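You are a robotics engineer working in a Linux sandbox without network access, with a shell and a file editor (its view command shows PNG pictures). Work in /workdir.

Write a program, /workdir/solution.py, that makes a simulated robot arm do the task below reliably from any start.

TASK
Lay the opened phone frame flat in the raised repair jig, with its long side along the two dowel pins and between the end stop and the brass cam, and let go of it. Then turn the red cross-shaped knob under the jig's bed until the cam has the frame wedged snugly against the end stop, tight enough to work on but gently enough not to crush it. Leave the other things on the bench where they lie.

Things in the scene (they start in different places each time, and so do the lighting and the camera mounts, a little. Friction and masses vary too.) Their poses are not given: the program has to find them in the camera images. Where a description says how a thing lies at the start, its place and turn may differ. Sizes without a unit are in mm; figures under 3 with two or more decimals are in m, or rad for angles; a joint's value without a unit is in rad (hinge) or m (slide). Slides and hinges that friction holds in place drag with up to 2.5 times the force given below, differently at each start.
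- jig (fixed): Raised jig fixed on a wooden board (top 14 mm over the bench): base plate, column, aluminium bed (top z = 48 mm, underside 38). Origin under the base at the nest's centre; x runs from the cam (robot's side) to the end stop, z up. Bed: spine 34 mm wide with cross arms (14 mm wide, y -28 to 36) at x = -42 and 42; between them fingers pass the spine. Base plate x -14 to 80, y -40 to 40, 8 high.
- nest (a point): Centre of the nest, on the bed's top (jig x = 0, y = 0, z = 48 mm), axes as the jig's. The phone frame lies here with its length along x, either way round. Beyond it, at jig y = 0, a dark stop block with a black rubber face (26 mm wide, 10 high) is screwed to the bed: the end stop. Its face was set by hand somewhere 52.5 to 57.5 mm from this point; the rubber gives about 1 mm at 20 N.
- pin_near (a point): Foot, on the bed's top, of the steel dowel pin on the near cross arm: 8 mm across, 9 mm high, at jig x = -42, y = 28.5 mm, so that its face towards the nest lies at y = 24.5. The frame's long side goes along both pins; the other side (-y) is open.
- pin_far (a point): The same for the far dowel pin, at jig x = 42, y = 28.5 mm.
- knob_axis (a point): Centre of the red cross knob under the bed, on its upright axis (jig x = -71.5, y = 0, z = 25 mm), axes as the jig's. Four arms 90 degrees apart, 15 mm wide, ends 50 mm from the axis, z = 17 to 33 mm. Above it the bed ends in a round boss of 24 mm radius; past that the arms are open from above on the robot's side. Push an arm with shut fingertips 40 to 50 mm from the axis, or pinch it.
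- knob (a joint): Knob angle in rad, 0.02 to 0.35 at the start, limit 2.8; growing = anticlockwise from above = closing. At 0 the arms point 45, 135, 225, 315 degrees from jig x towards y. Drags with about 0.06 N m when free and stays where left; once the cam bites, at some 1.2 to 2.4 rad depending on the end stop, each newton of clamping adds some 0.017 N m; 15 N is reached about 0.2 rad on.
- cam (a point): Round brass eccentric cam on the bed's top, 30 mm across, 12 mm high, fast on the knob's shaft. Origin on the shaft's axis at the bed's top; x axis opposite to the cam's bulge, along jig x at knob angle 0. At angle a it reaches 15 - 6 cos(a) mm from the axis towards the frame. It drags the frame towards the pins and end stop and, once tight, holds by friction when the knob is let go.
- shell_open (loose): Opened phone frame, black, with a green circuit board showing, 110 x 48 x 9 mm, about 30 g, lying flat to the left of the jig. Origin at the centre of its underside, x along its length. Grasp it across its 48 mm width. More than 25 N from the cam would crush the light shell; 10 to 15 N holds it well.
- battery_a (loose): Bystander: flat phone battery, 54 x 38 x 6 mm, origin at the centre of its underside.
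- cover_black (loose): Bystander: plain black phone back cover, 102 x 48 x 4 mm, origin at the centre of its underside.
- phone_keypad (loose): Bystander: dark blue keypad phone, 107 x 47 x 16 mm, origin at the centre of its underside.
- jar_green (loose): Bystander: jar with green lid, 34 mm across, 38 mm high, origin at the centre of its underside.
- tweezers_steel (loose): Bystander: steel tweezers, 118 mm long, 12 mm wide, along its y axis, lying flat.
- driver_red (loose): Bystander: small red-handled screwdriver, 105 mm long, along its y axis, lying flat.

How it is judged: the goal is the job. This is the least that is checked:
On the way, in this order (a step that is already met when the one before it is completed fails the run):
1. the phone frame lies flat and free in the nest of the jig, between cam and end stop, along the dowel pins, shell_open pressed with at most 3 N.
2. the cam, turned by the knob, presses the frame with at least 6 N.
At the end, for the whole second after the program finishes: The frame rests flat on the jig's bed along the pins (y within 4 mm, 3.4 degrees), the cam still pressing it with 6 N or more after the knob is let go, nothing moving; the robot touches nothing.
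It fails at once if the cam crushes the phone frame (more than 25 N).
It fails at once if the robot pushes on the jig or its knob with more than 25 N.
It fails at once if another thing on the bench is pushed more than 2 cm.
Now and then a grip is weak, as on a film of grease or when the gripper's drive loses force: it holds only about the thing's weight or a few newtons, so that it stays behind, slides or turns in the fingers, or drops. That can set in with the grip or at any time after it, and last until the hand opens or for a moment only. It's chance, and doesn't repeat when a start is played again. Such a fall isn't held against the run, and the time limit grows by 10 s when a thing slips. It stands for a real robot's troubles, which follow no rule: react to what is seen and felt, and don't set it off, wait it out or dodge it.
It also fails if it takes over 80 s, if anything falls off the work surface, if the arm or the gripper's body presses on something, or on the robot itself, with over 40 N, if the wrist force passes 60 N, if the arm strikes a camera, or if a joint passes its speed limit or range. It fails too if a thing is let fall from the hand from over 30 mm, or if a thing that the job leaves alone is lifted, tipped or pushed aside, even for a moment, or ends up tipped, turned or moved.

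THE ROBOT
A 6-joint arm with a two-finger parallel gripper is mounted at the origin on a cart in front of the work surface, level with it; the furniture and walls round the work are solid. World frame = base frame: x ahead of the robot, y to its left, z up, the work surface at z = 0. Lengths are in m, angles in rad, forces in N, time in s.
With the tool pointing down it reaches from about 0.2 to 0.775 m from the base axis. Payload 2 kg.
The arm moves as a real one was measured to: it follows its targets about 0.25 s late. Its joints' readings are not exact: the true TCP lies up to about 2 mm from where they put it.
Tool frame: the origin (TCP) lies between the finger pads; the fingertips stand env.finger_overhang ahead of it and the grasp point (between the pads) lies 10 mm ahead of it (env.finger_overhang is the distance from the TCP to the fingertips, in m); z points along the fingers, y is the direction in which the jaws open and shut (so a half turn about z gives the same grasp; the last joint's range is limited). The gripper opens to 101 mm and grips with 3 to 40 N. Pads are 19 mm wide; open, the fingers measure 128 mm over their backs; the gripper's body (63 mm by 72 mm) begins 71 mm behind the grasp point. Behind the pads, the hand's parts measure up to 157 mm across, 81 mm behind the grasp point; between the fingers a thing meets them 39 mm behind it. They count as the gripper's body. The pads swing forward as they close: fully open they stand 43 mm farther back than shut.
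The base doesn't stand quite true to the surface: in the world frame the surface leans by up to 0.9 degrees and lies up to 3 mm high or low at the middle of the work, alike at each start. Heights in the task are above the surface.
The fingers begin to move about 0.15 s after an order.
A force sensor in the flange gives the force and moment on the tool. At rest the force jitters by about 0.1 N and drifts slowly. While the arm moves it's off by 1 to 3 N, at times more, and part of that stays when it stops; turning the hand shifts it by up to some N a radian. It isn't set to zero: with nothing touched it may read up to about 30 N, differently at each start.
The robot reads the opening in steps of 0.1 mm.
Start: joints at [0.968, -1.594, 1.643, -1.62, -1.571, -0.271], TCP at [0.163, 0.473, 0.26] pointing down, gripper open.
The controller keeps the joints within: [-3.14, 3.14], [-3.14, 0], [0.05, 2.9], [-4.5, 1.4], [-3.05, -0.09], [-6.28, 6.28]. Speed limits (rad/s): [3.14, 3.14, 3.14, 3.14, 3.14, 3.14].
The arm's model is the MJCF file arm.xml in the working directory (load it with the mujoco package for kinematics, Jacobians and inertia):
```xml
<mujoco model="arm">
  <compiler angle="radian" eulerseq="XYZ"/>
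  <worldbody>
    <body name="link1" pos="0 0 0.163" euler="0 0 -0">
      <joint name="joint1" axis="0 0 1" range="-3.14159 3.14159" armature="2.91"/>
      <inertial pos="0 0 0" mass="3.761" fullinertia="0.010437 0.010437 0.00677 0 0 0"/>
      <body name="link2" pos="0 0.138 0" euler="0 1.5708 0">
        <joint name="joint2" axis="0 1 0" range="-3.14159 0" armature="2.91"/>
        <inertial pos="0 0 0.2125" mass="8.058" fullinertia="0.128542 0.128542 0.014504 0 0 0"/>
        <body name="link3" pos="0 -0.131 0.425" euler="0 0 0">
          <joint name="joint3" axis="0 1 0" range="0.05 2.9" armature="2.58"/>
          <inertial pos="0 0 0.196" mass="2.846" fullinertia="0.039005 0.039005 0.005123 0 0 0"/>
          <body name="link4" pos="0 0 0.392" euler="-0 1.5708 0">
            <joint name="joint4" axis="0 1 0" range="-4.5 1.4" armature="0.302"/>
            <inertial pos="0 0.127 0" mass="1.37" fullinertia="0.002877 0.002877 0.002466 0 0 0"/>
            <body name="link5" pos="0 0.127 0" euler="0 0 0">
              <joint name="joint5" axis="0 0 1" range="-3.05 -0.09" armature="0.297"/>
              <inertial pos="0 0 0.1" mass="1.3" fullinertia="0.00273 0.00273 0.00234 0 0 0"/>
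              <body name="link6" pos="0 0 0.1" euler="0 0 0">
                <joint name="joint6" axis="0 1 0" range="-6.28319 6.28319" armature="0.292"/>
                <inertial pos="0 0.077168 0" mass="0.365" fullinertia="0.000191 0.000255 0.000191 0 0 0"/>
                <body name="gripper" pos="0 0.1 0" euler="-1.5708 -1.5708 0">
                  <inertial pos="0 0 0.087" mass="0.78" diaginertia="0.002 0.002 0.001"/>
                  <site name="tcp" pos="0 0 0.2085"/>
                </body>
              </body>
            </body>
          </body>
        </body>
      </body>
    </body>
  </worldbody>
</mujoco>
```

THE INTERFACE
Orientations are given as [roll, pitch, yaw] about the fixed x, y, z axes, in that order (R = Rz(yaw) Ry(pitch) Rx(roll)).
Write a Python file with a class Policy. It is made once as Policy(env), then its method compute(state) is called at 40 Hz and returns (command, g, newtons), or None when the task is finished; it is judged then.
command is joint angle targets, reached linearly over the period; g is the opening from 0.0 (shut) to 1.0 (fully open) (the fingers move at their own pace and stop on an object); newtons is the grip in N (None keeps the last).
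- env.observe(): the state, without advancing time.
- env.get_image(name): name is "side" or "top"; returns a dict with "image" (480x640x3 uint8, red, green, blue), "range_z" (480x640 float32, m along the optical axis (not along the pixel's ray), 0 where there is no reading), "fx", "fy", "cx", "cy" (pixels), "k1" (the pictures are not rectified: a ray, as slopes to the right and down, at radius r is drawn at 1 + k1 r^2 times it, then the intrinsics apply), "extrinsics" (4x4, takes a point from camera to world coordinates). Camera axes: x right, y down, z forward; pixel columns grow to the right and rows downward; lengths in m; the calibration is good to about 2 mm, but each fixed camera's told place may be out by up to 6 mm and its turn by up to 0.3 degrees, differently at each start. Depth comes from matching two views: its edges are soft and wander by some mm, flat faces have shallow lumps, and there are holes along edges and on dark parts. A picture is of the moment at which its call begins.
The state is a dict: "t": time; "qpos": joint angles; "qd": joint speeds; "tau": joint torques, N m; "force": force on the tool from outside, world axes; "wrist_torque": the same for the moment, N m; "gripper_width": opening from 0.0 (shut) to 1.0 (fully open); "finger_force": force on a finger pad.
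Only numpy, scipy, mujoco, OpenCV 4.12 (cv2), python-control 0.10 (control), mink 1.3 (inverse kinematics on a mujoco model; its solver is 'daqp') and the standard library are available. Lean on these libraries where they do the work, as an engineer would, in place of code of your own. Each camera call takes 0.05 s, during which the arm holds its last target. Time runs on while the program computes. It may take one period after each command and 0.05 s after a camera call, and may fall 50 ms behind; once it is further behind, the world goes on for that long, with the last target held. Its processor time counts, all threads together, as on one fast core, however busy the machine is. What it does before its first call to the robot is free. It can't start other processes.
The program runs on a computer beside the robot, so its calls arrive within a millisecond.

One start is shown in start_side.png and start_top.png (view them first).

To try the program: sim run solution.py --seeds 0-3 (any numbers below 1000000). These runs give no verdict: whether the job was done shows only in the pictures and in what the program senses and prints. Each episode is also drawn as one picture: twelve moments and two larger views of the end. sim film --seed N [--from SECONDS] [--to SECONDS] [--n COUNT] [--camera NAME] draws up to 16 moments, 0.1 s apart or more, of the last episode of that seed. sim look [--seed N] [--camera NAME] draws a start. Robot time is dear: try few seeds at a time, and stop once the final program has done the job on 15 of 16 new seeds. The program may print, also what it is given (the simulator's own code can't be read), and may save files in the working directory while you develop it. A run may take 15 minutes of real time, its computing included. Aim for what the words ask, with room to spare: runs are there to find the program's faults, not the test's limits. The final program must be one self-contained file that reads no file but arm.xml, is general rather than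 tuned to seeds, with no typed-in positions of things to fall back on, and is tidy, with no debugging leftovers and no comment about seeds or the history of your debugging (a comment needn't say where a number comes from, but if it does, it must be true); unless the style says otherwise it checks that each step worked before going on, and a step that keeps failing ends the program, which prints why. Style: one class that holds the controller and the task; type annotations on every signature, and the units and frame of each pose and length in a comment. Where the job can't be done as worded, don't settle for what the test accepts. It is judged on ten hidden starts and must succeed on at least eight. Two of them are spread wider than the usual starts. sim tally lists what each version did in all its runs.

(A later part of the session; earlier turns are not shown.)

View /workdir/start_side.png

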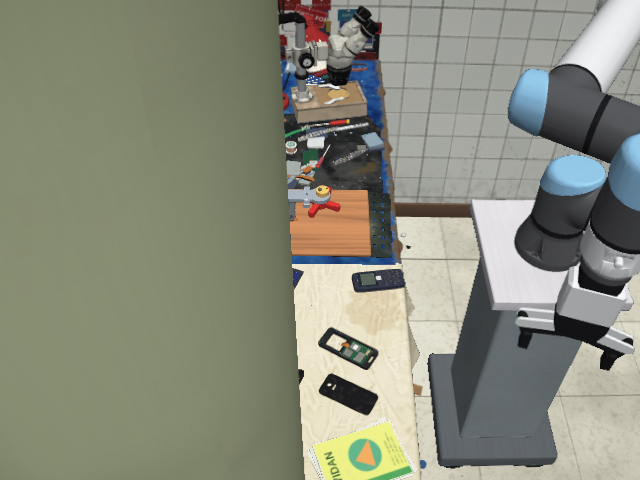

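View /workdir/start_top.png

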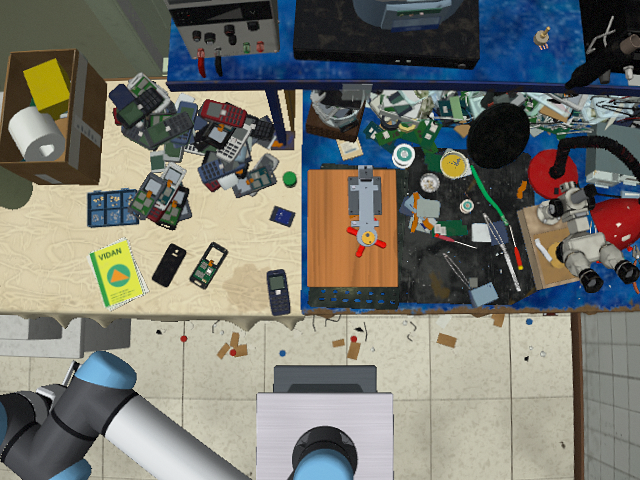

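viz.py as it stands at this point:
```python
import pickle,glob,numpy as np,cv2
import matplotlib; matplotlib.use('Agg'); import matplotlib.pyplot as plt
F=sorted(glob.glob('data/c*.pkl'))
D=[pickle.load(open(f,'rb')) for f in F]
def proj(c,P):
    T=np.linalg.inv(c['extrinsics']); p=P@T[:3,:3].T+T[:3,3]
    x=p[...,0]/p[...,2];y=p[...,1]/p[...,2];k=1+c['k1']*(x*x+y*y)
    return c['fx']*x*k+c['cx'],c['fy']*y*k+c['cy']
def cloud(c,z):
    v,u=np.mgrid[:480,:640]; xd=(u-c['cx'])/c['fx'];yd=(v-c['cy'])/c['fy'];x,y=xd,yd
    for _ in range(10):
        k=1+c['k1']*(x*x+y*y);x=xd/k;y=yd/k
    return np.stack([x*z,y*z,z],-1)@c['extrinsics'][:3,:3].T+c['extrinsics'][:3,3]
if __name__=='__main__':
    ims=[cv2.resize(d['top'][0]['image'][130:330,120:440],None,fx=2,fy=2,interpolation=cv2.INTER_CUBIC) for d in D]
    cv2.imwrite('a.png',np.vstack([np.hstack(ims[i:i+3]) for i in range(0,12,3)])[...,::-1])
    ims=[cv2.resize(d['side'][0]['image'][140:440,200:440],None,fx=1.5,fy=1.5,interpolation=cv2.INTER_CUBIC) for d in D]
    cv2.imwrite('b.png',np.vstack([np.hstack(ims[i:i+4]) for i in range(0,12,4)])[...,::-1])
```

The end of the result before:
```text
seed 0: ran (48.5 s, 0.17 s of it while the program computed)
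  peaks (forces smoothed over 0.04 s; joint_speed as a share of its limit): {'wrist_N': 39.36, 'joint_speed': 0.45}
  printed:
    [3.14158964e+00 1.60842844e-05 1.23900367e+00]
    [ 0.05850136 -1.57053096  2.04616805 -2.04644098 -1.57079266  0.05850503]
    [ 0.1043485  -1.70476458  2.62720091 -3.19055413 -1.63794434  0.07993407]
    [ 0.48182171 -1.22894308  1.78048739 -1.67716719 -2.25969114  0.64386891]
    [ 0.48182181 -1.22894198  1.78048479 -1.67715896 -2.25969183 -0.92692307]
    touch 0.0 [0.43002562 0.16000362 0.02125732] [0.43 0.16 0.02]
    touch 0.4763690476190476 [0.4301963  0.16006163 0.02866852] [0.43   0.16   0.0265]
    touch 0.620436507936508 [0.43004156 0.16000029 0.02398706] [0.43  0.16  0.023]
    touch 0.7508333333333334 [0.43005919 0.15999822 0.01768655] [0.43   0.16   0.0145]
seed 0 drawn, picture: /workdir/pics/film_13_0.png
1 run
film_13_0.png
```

```bash
cd /workdir; cp data/exp.pkl data/e1.pkl; cat > pl.py <<'E'
import pickle,sys,numpy as np,cv2
import matplotlib; matplotlib.use('Agg'); import matplotlib.pyplot as plt
L,P=pickle.load(open('data/e1.pkl','rb'))
A=lambda k:np.array([l[k] for l in L]); t=A('t')
fig,ax=plt.subplots(5,1,figsize=(20,15),sharex=True)
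ax[0].plot(t,A('force')-A('force')[0]);ax[0].set_ylim(-6,12);ax[1].plot(t,A('wrist_torque')-A('wrist_torque')[0]);ax[2].plot(t,A('p'));ax[2].plot(t,A('cmd'),'--');ax[3].plot(t,A('gripper_width'));ax[3].plot(t,A('finger_force')/40);ax[4].plot(t,A('tau')-A('tau')[-1]);ax[4].set_ylim(-20,20)
for a in ax:a.grid()
plt.tight_layout();plt.savefig('a.png',dpi=90)
cv2.imwrite('b.png',np.vstack([np.hstack([cv2.resize(P[f'c{i+j}']['top']['image'][150:400,100:400],None,fx=3,fy=3,interpolation=cv2.INTER_NEAREST) for j in (0,1)]) for i in (0,2)])[...,::-1])
for i in range(len(L)):
    if L[i]['tag'].startswith('touch') and max(l['force'][2]-L[i-20]['force'][2] for l in L[i-2:i+4])>4: print(L[i]['tag'],round(t[i],3),round(L[i]['cmd'][2]*1e3,2),round(L[i]['p'][2]*1e3,2),(L[i]['force']).round(1))
E
python pl.py
```

View /workdir/a.png

View /workdir/b.png

View /workdir/pics/film_13_0.png

```text
touch0 18.125 20.37 21.57 [  8.2   1.7 -10.2]
touch0 18.15 20.25 21.45 [  8.3   1.5 -10.3]
touch0 18.175 20.12 21.33 [ 7.7  1.5 -7.7]
touch0 18.2 20.0 21.26 [ 4.8  1.2 -2.1]
touch0 18.225 23.26 21.22 [3.  0.6 1.8]
touch0 18.25 23.26 21.19 [1.2 0.6 5.4]
touch0 18.275 23.26 21.2 [1.4 0.7 4.4]
touch0 18.3 23.26 21.27 [ 5.   0.8 -3. ]
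touch0 18.325 23.26 21.36 [ 7.4  1.2 -9.2]
touch0 18.35 23.26 21.49 [  8.2   1.3 -10.6]
touch0.475 20.75 28.0 29.83 [  8.    1.5 -10.4]
touch0.475 20.775 28.0 29.53 [  7.9   1.4 -10.3]
touch0.475 20.8 28.0 29.26 [  8.1   1.4 -10.2]
touch0.475 20.825 28.0 29.04 [ 7.1  1.3 -6.7]
touch0.475 20.85 28.0 28.94 [ 4.5  1.7 -0.8]
touch0.475 20.875 28.0 28.88 [3.2 1.7 1.9]
touch0.475 20.9 28.0 28.86 [2.3 2.  3.7]
touch0.475 20.925 28.0 28.83 [1.3 2.1 5.1]
touch0.475 20.95 28.0 28.81 [0.8 2.2 6.7]
touch0.475 20.975 28.0 28.79 [0.4 2.  7.4]
touch0.475 21.0 28.0 28.78 [-0.3  2.   8.5]
touch0.475 21.025 28.0 28.77 [-0.5  2.3  9.1]
touch0.475 21.05 28.0 28.76 [-0.7  2.1  9.7]
touch0.475 21.075 28.0 28.76 [-0.7  2.2  9.8]
touch0.475 21.1 28.0 28.75 [-1.2  2.3 10.6]
touch0.475 21.125 27.75 28.74 [-1.3  2.1 10.7]
touch0.475 21.15 27.5 28.74 [-1.1  2.3 10.8]
touch0.475 21.175 27.25 28.73 [-1.7  2.1 11.5]
touch0.475 21.2 27.0 28.72 [-1.8  2.3 12.4]
touch0.475 21.225 26.75 28.7 [-2.   2.  13.7]
touch0.475 21.25 26.5 28.67 [-3.1  2.4 15.7]
touch0.475 21.275 30.67 28.63 [-4.1  2.7 18.5]
touch0.475 21.3 30.67 28.58 [-5.4  3.1 21.2]
touch0.475 21.325 30.67 28.59 [-5.1  2.6 20.7]
touch0.475 21.35 30.67 28.67 [-3.2  2.3 13.9]
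touch0.475 21.375 30.67 28.79 [-0.8  2.1  6.9]
touch0.475 21.4 30.67 28.89 [2.  2.  0.4]
touch0.62 24.25 23.5 24.09 [ 7.8  1.7 -8.9]
touch0.62 24.275 23.38 24.06 [ 7.4  1.6 -8.3]
touch0.62 24.3 23.25 24.04 [ 7.1  1.5 -7.3]
touch0.62 24.325 23.12 24.02 [ 6.5  1.6 -5.7]
touch0.62 24.35 23.0 23.99 [ 5.9  1.8 -4.5]
touch0.62 24.375 25.99 23.95 [ 4.9  1.9 -2.8]
touch0.62 24.4 25.99 23.92 [ 4.1  1.8 -0.9]
touch0.62 24.425 25.99 23.93 [ 4.3  1.9 -0.8]
touch0.62 24.45 25.99 23.99 [ 5.9  1.6 -6. ]
touch0.62 24.475 25.99 24.11 [  7.5   1.3 -10. ]
touch0.62 24.5 25.99 24.26 [  8.1   1.2 -10.7]
touch0.75 27.35 16.0 18.06 [  8.4   1.5 -10.6]
touch0.75 27.375 15.5 17.97 [  8.3   1.7 -10.4]
touch0.75 27.4 15.0 17.83 [ 8.3  1.6 -9.4]
touch0.75 27.425 14.5 17.69 [ 5.7  2.3 -3. ]
touch0.75 27.45 19.69 17.56 [2.6 2.5 3.9]
touch0.75 27.475 19.69 17.44 [-0.9  3.4 10.9]
touch0.75 27.5 19.69 17.39 [-1.9  3.6 13.9]
touch0.75 27.525 19.69 17.46 [0.1 3.1 7.6]
touch0.75 27.55 19.69 17.57 [ 2.8  2.5 -0. ]
touch0.75 27.575 19.69 17.69 [ 5.4  2.  -5.6]
touch0.75 27.6 19.69 17.84 [ 7.9  1.5 -9.9]
touch0.75 27.625 19.69 18.01 [  8.2   1.6 -10.2]
```

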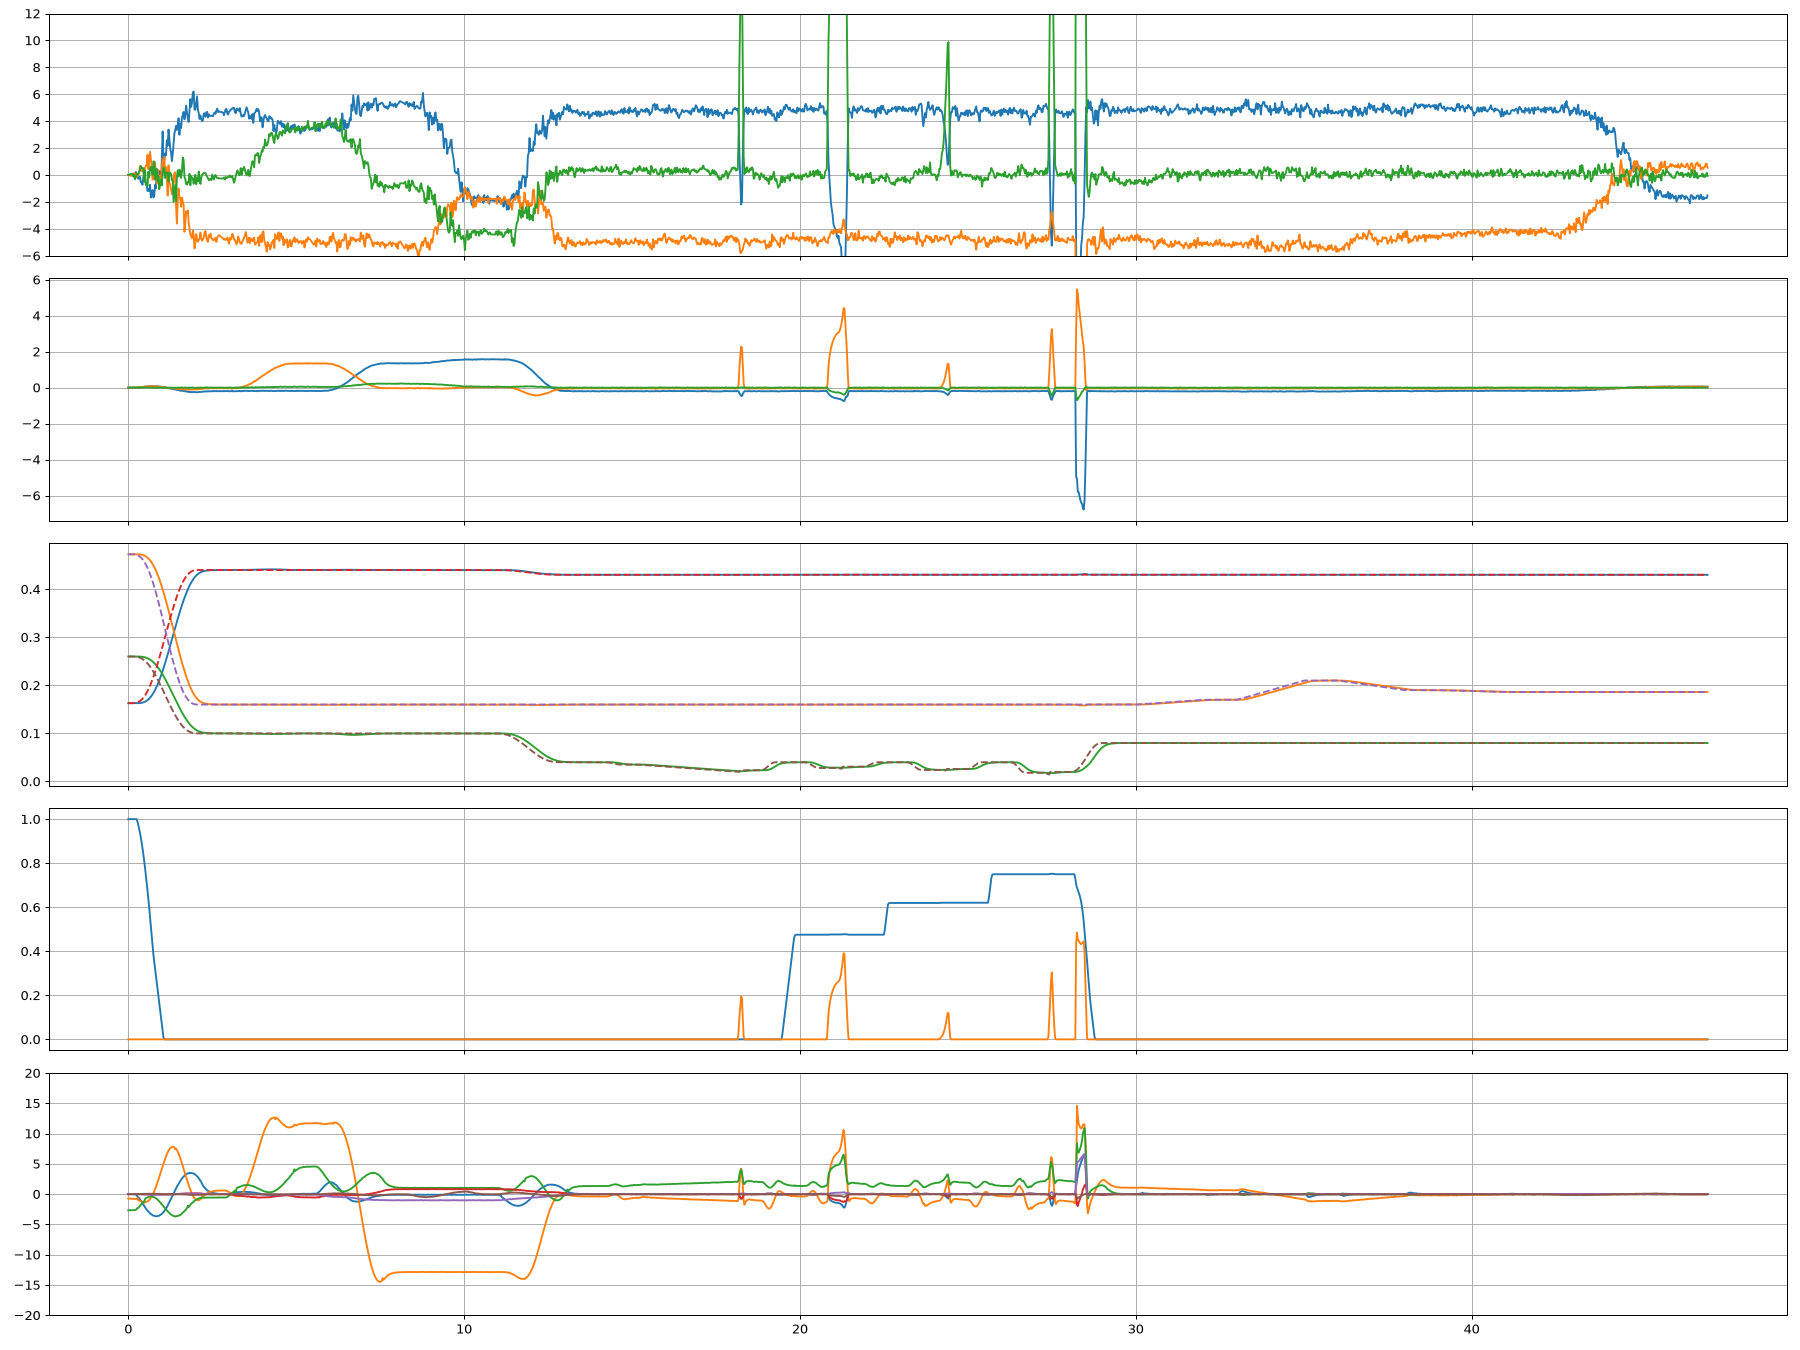

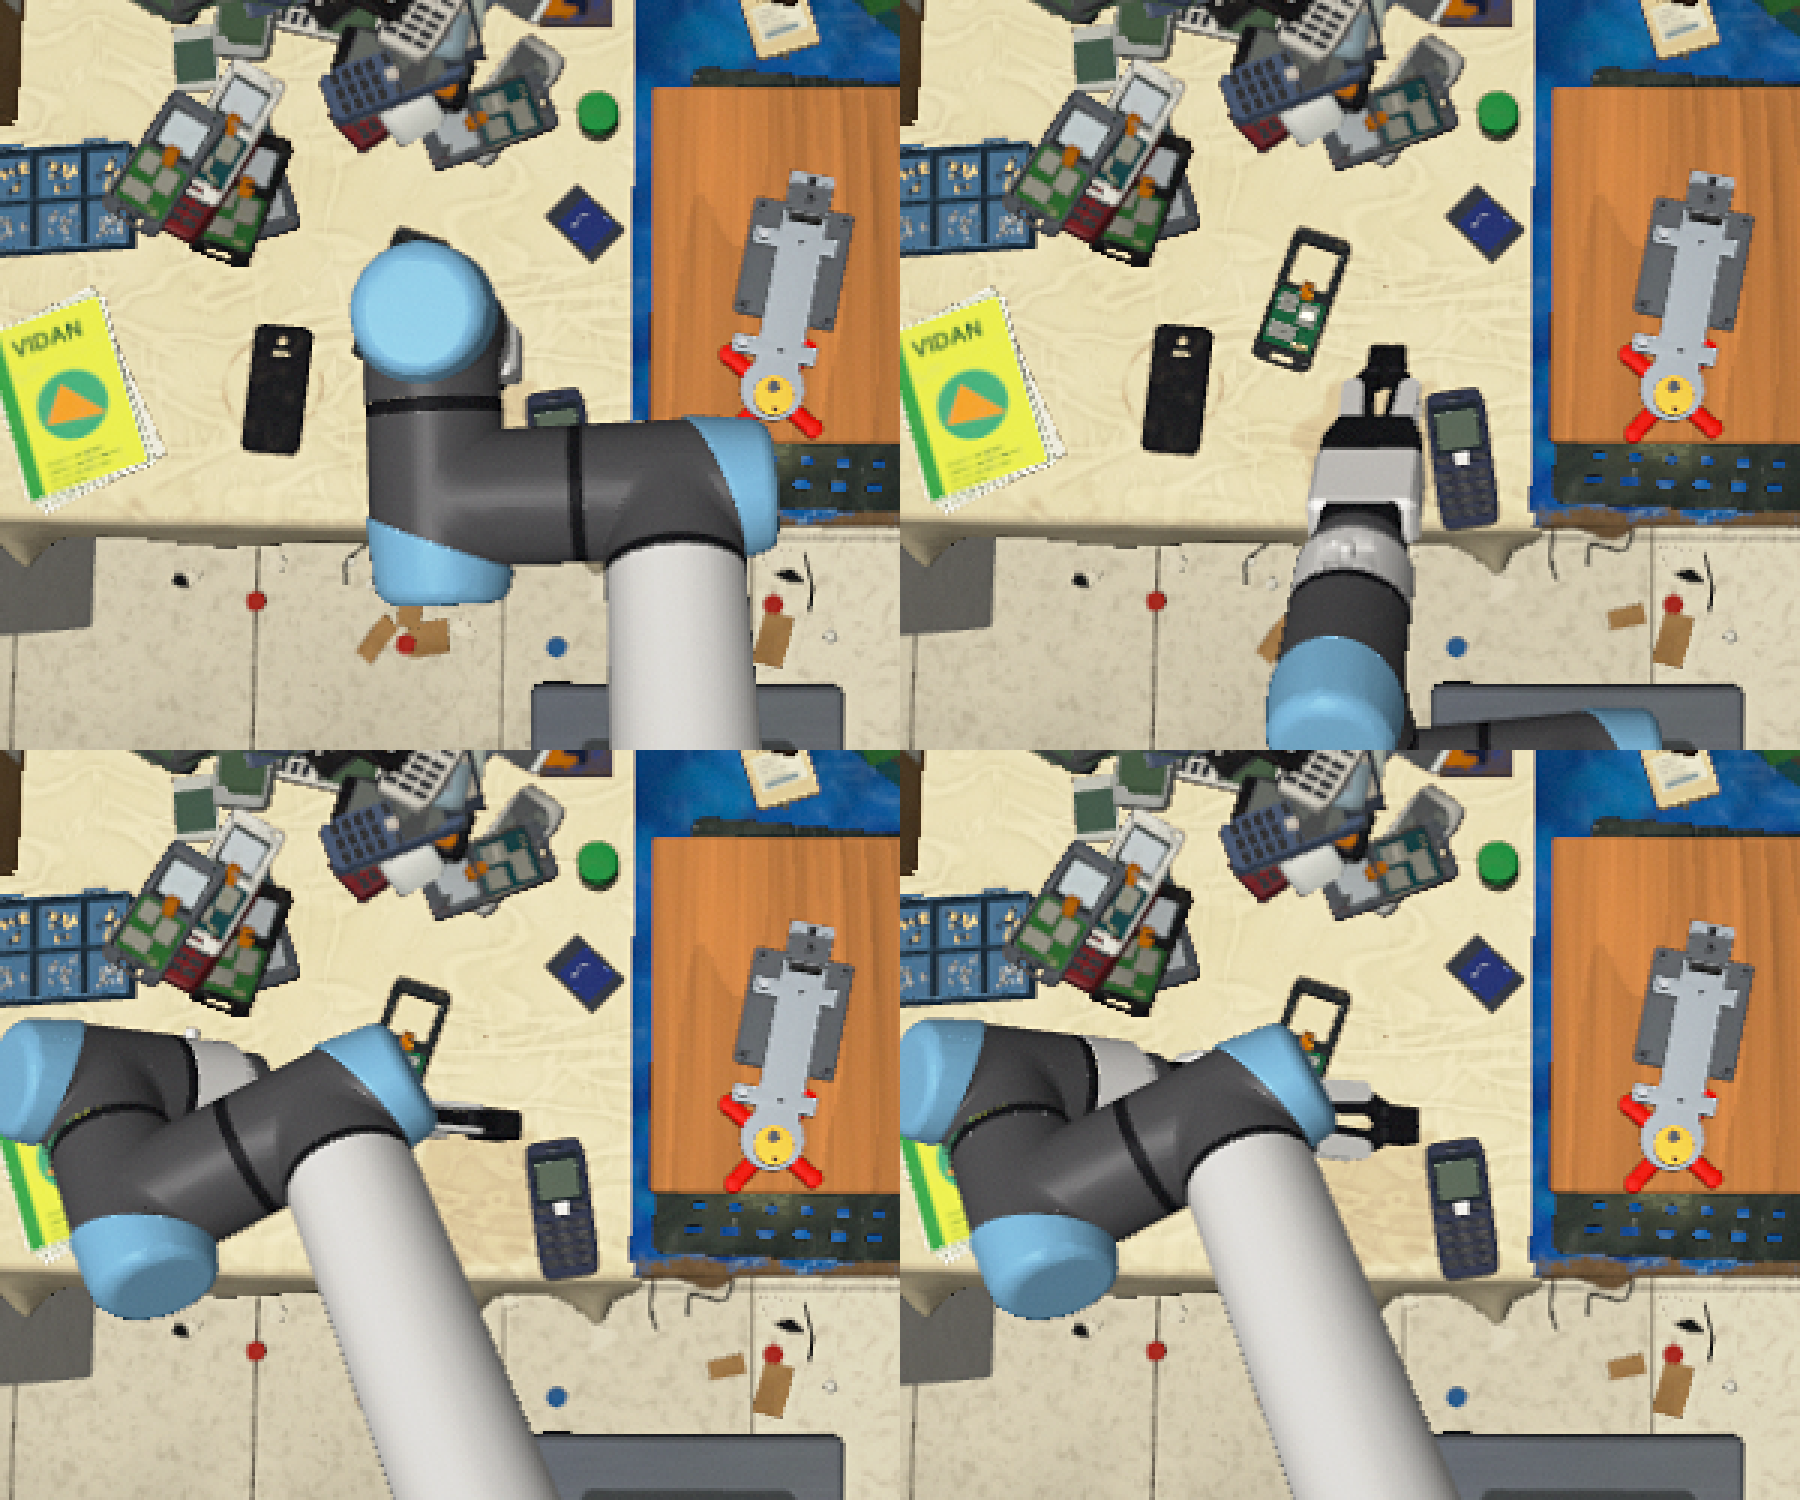

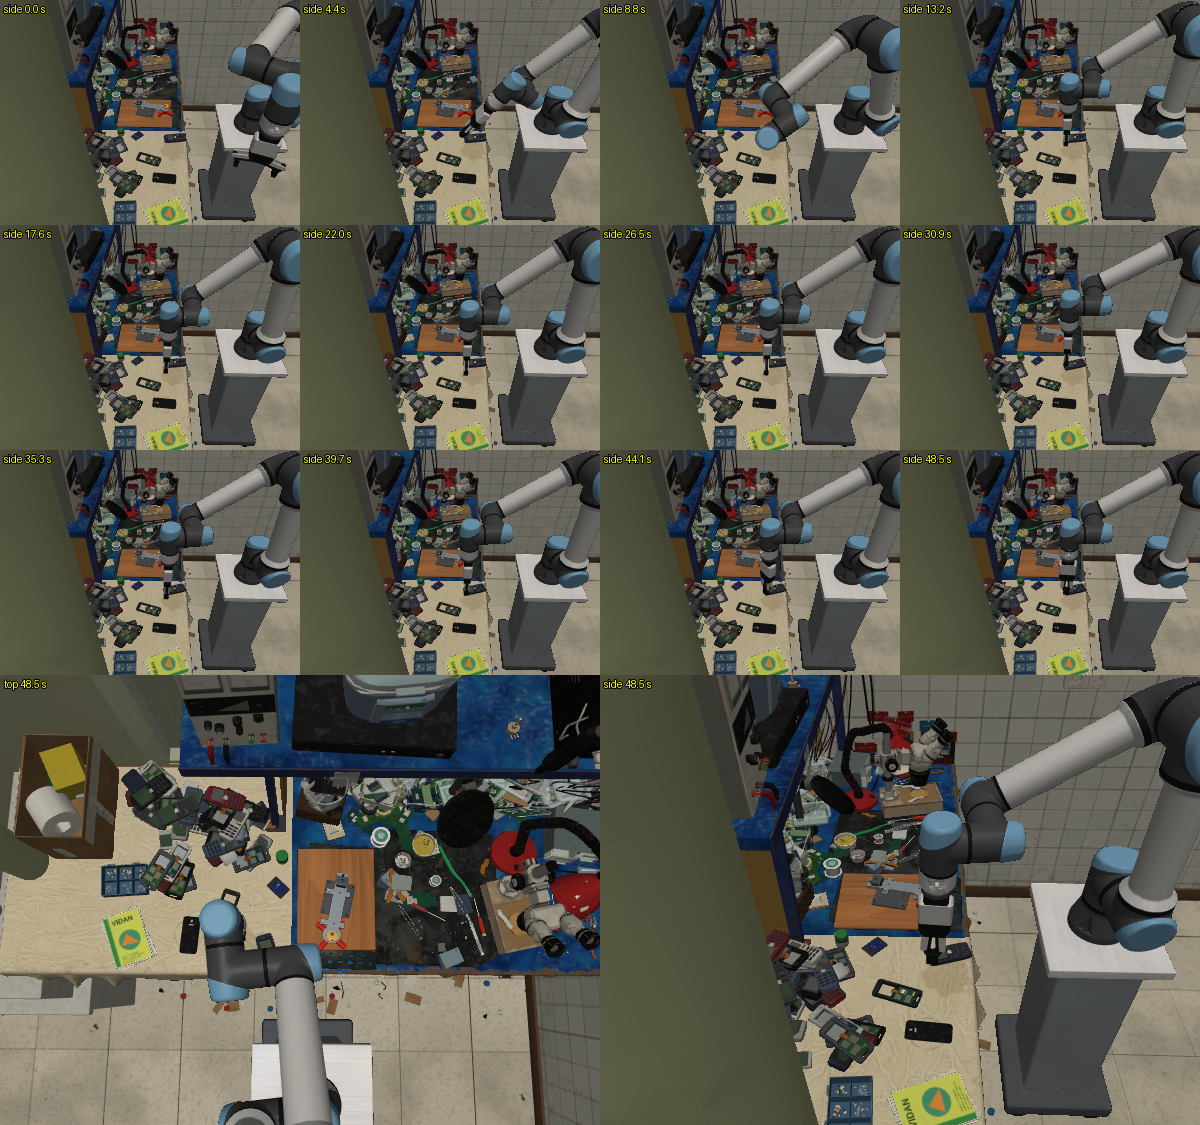

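```bash
cd /workdir; cat > pl2.py <<'E'
from viz import *
L,P=pickle.load(open('data/e1.pkl','rb'))
A=lambda k:np.array([l[k] for l in L]); t=A('t');m=t>29.5
fig,ax=plt.subplots(2,2,figsize=(20,14))
w=A('wrist_torque')[m];ax[0,0].plot(t[m],(w-w[0])/.23);ax[0,0].grid()
f=A('force')[m];ax[1,0].plot(t[m],f-f[0]);ax[1,0].grid()
c=P['c1']['top'];p,R=P['c1']['pose']
ax[0,1].imshow(c['image'],interpolation='nearest')
Q=np.array([[.0095,-.0135,0],[.0095,-.0135,.025],[.0095,.0135,.025],[.0095,.0135,0],[-.0095,.0135,0],[-.0095,.0135,.025]])@R.T+p
ax[0,1].plot(*proj(c,Q),'r');ax[0,1].set_xlim(235,290);ax[0,1].set_ylim(305,250)
c=P['c2']['top'];p,R=P['c2']['pose']
ax[1,1].imshow(c['image'],interpolation='nearest')
Q=np.array([[.0095,-.0135,0],[.0095,-.0135,.025],[-.0095,-.0135,.025],[-.0095,-.0135,0]])@R.T+p
ax[1,1].plot(*proj(c,Q),'r');ax[1,1].set_xlim(235,290);ax[1,1].set_ylim(305,250)
plt.tight_layout();plt.savefig('a.png',dpi=90)
for d in D:
    c=d['top'][0];Pp=cloud(c,c['range_z']);im=c['image']
    k=(c['range_z']>0)&(Pp[...,0]>.39)&(Pp[...,0]<.7)&(Pp[...,1]>.07)&(Pp[...,1]<.6)&(np.abs(Pp[...,2])<.02)&(im[...,0]>140)
    q=Pp[k];print(np.linalg.lstsq(np.c_[q[:,0]-.5,q[:,1]-.15,np.ones(len(q))],q[:,2],rcond=None)[0].round(4),np.median(im[k],0),c['extrinsics'][:3,3].round(3))
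E
python pl2.py
```

View /workdir/a.png

```text
[-0.0084  0.0089  0.0059] [229. 218. 176.] [0.316 0.032 1.363]
[-0.0043  0.012  -0.0042] [216. 209. 162.] [0.316 0.021 1.358]
[0.0005 0.0157 0.0035] [223. 214. 177.] [0.302 0.013 1.387]
[-0.0121  0.0039  0.004 ] [228. 217. 178.] [0.318 0.013 1.382]
[-0.0008  0.0131 -0.0126] [207. 197. 165.] [0.318 0.02  1.355]
[-0.0064  0.01   -0.008 ] [201. 193. 165.] [0.291 0.02  1.386]
[-0.0077  0.0107 -0.0003] [202. 192. 162.] [0.288 0.015 1.385]
[-0.0125  0.0047  0.0046] [192. 182. 154.] [0.299 0.002 1.383]
[ 0.0023  0.0061 -0.0019] [205. 193. 160.] [0.317 0.031 1.354]
[-0.0137  0.0067  0.0044] [210. 202. 175.] [0.292 0.026 1.377]
[ 0.0009  0.0146 -0.0108] [228. 221. 177.] [0.305 0.016 1.389]
[-0.0155  0.0076 -0.0046] [221. 210. 173.] [0.293 0.018 1.356]
```

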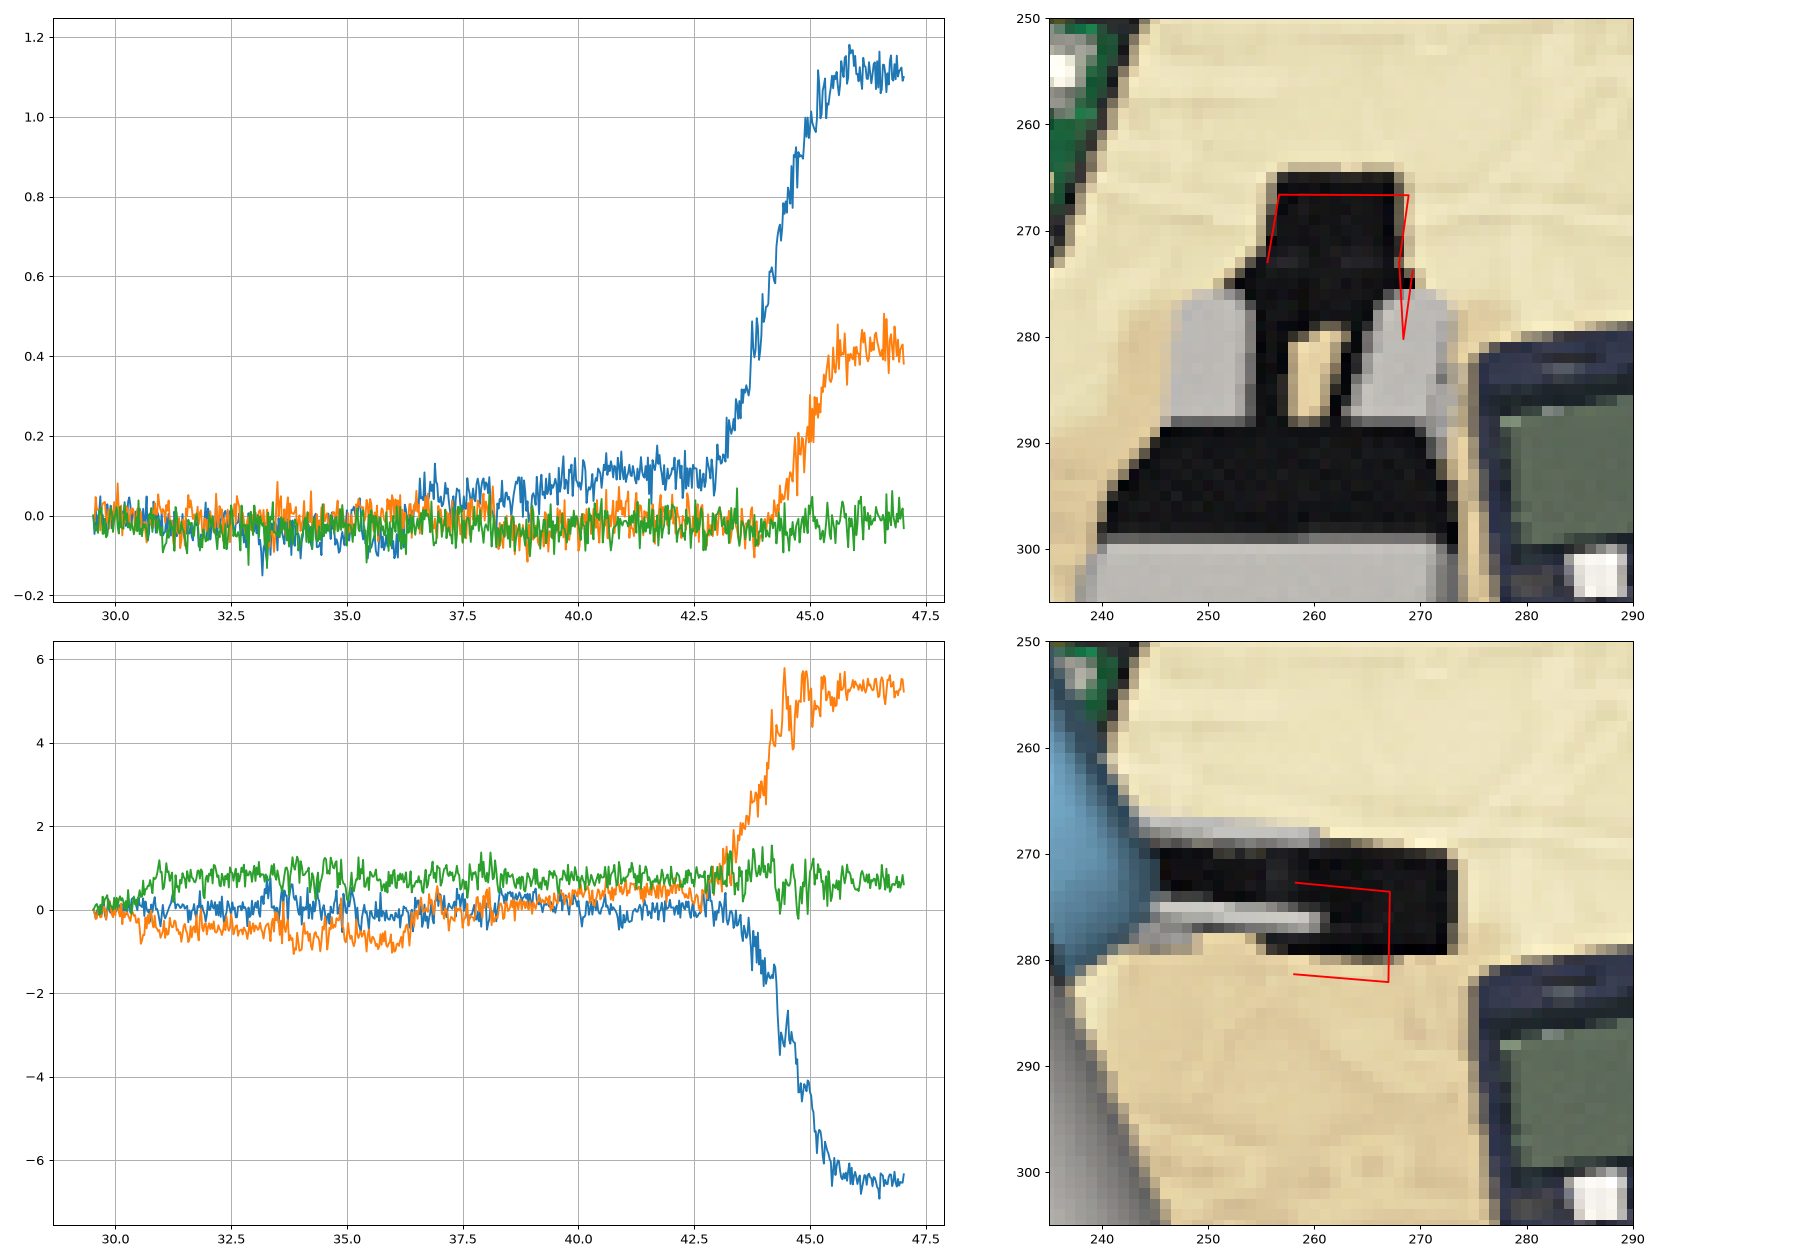

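```bash
cd /workdir; cat > v3.py <<'E'
from viz import *
from scipy.optimize import minimize
from scipy.ndimage import map_coordinates as mc
def ortho(c,im,pose,z,xs,ys):
    X,Y=np.meshgrid(xs,ys);cs,sn=np.cos(pose[2]),np.sin(pose[2])
    u,v=proj(c,np.stack([pose[0]+cs*X-sn*Y,pose[1]+sn*X+cs*Y,X*0+z],-1))
    return cv2.remap(im,u.astype('f4'),v.astype('f4'),cv2.INTER_LINEAR)
fr=[];jg=[]
for d in D:
    c=d['top'][0];im=np.mean([k['image'] for k in d['top']],0).astype('f4')
    xs=np.arange(.38,.7,.001);ys=np.arange(.055,.42,.001)
    o=ortho(c,im,(0,0,0),.003,xs,ys)
    cn,_=cv2.findContours((o[...,0]<125).astype('u1'),cv2.RETR_EXTERNAL,cv2.CHAIN_APPROX_NONE)
    for k in cn:
        (a,b),(w,h),an=cv2.minAreaRect(k)
        if w<h:w,h,an=h,w,an+90
        m=cv2.drawContours(np.zeros(o.shape[:2],'u1'),[k],0,1,-1)>0
        if 105<w<118 and 44<h<55 and (o[m][:,1]-o[m][:,0]>30).mean()>.04:
            p=[xs[0]+a/1e3,ys[0]+b/1e3,np.radians(an)]
            t=ortho(c,im,p,.003,np.arange(-.065,.065,.00025),np.arange(-.035,.035,.00025))
            g=t[...,1]-t[...,0]>30
            if g[:,:260].sum()>g[:,260:].sum(): t=t[::-1,::-1]
            fr.append(t);print(np.round(p,3),w,h)
    xs=np.arange(.38,.7,.001);ys=np.arange(-.19,.04,.001)
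    o=ortho(c,im,(0,0,0),.06,xs,ys)
    m=((o[...,0]-o[...,2]>70)&(o[...,1]>.72*o[...,0])).astype('f4')
    s=cv2.filter2D(m,-1,cv2.getStructuringElement(cv2.MORPH_ELLIPSE,(29,29)).astype('f4'));b,a=np.unravel_index(s.argmax(),s.shape)
    pts=np.array([(x,y) for x in np.arange(-45,45,2.) for y in (-1,1)]+[(np.cos(t),np.sin(t)) for t in []])
    ins=[(x,15.5*s) for x in np.arange(-30,32,2) for s in(-1,1)]+[(-71.5+22.5*np.cos(t),22.5*np.sin(t)) for t in np.arange(1.2,5.1,.1)]+[(X+5.5*s,y) for X in(-42,42) for s in(-1,1) for y in(-25,-22,20)]
    out=[(x,18.5*s) for x in np.arange(-30,32,2) for s in(-1,1)]+[(-71.5+25.5*np.cos(t),25.5*np.sin(t)) for t in np.arange(1.2,5.1,.1)]+[(X+8.5*s,y) for X in(-42,42) for s in(-1,1) for y in(-25,-22,20)]
    def val(p,q):
        q=np.array(q)/1e3;cs,sn=np.cos(p[2]/50),np.sin(p[2]/50);u,v=proj(c,np.c_[p[0]/1e3+cs*q[:,0]-sn*q[:,1],p[1]/1e3+sn*q[:,0]+cs*q[:,1],q[:,0]*0+.06]);return mc(im[...,2],[v,u],order=1).mean()
    f=lambda p:val(p,out)-val(p,ins)
    r=min((minimize(f,[xs[a]*1e3+76*np.cos(t),ys[b]*1e3+76*np.sin(t),t*50],method='Powell') for t in np.arange(-.4,.41,.1)),key=lambda r:r.fun)
    p=r.x/[1e3,1e3,50];print('   jig',p.round(3),r.fun)
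    jg.append(ortho(c,im,p,.06,np.arange(-.13,.1,.00025),np.arange(-.06,.06,.00025)))
fig,ax=plt.subplots(2,1,figsize=(16,17))
ax[0].imshow(np.mean(fr,0)/255,origin='lower',extent=[-65,65,-35,35]);ax[1].imshow(np.mean(jg,0)/255,origin='lower',extent=[-130,100,-60,60])
ax[0].set_xticks(range(-65,66,5));ax[0].set_yticks(range(-35,36,5));ax[1].set_xticks(range(-130,101,10))
plt.tight_layout();plt.savefig('a.png',dpi=90)
E
python v3.py
```

View /workdir/a.png

```text
[0.514 0.239 2.824] 110.66575622558594 48.68304443359375
   jig [ 0.509 -0.063 -0.195] -95.069954
[0.51  0.156 1.195] 110.94027709960938 48.638275146484375
   jig [ 0.552 -0.109  0.178] -85.0684
[0.522 0.238 3.142] 111.0 47.0
   jig [ 0.561 -0.042 -0.163] -82.33309
[0.549 0.157 1.681] 109.5480728149414 48.810733795166016
   jig [ 0.587 -0.057  0.039] -104.87536
[0.46  0.257 1.176] 111.30770111083984 48.4615478515625
   jig [ 0.549 -0.096 -0.171] -120.9422
[0.512 0.277 1.853] 111.33058166503906 49.930335998535156
   jig [ 0.514 -0.071 -0.093] -131.31683
[0.518 0.254 2.536] 110.93267822265625 49.52125930786133
   jig [ 0.581 -0.019  0.112] -133.78178
   jig [ 0.556 -0.075 -0.045] -115.42194
[0.525 0.241 1.631] 110.94793701171875 49.273223876953125
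   jig [ 0.498 -0.049 -0.106] -138.43658
[0.411 0.274 1.729] 111.61949920654297 48.90419387817383
   jig [ 0.488 -0.077  0.118] -115.5025
[0.497 0.232 0.214] 110.63335418701172 47.41429901123047
   jig [ 0.518 -0.045 -0.14 ] -88.42311
[0.464 0.326 2.72 ] 110.06810760498047 48.908817291259766
   jig [ 0.533 -0.02  -0.186] -76.331
```

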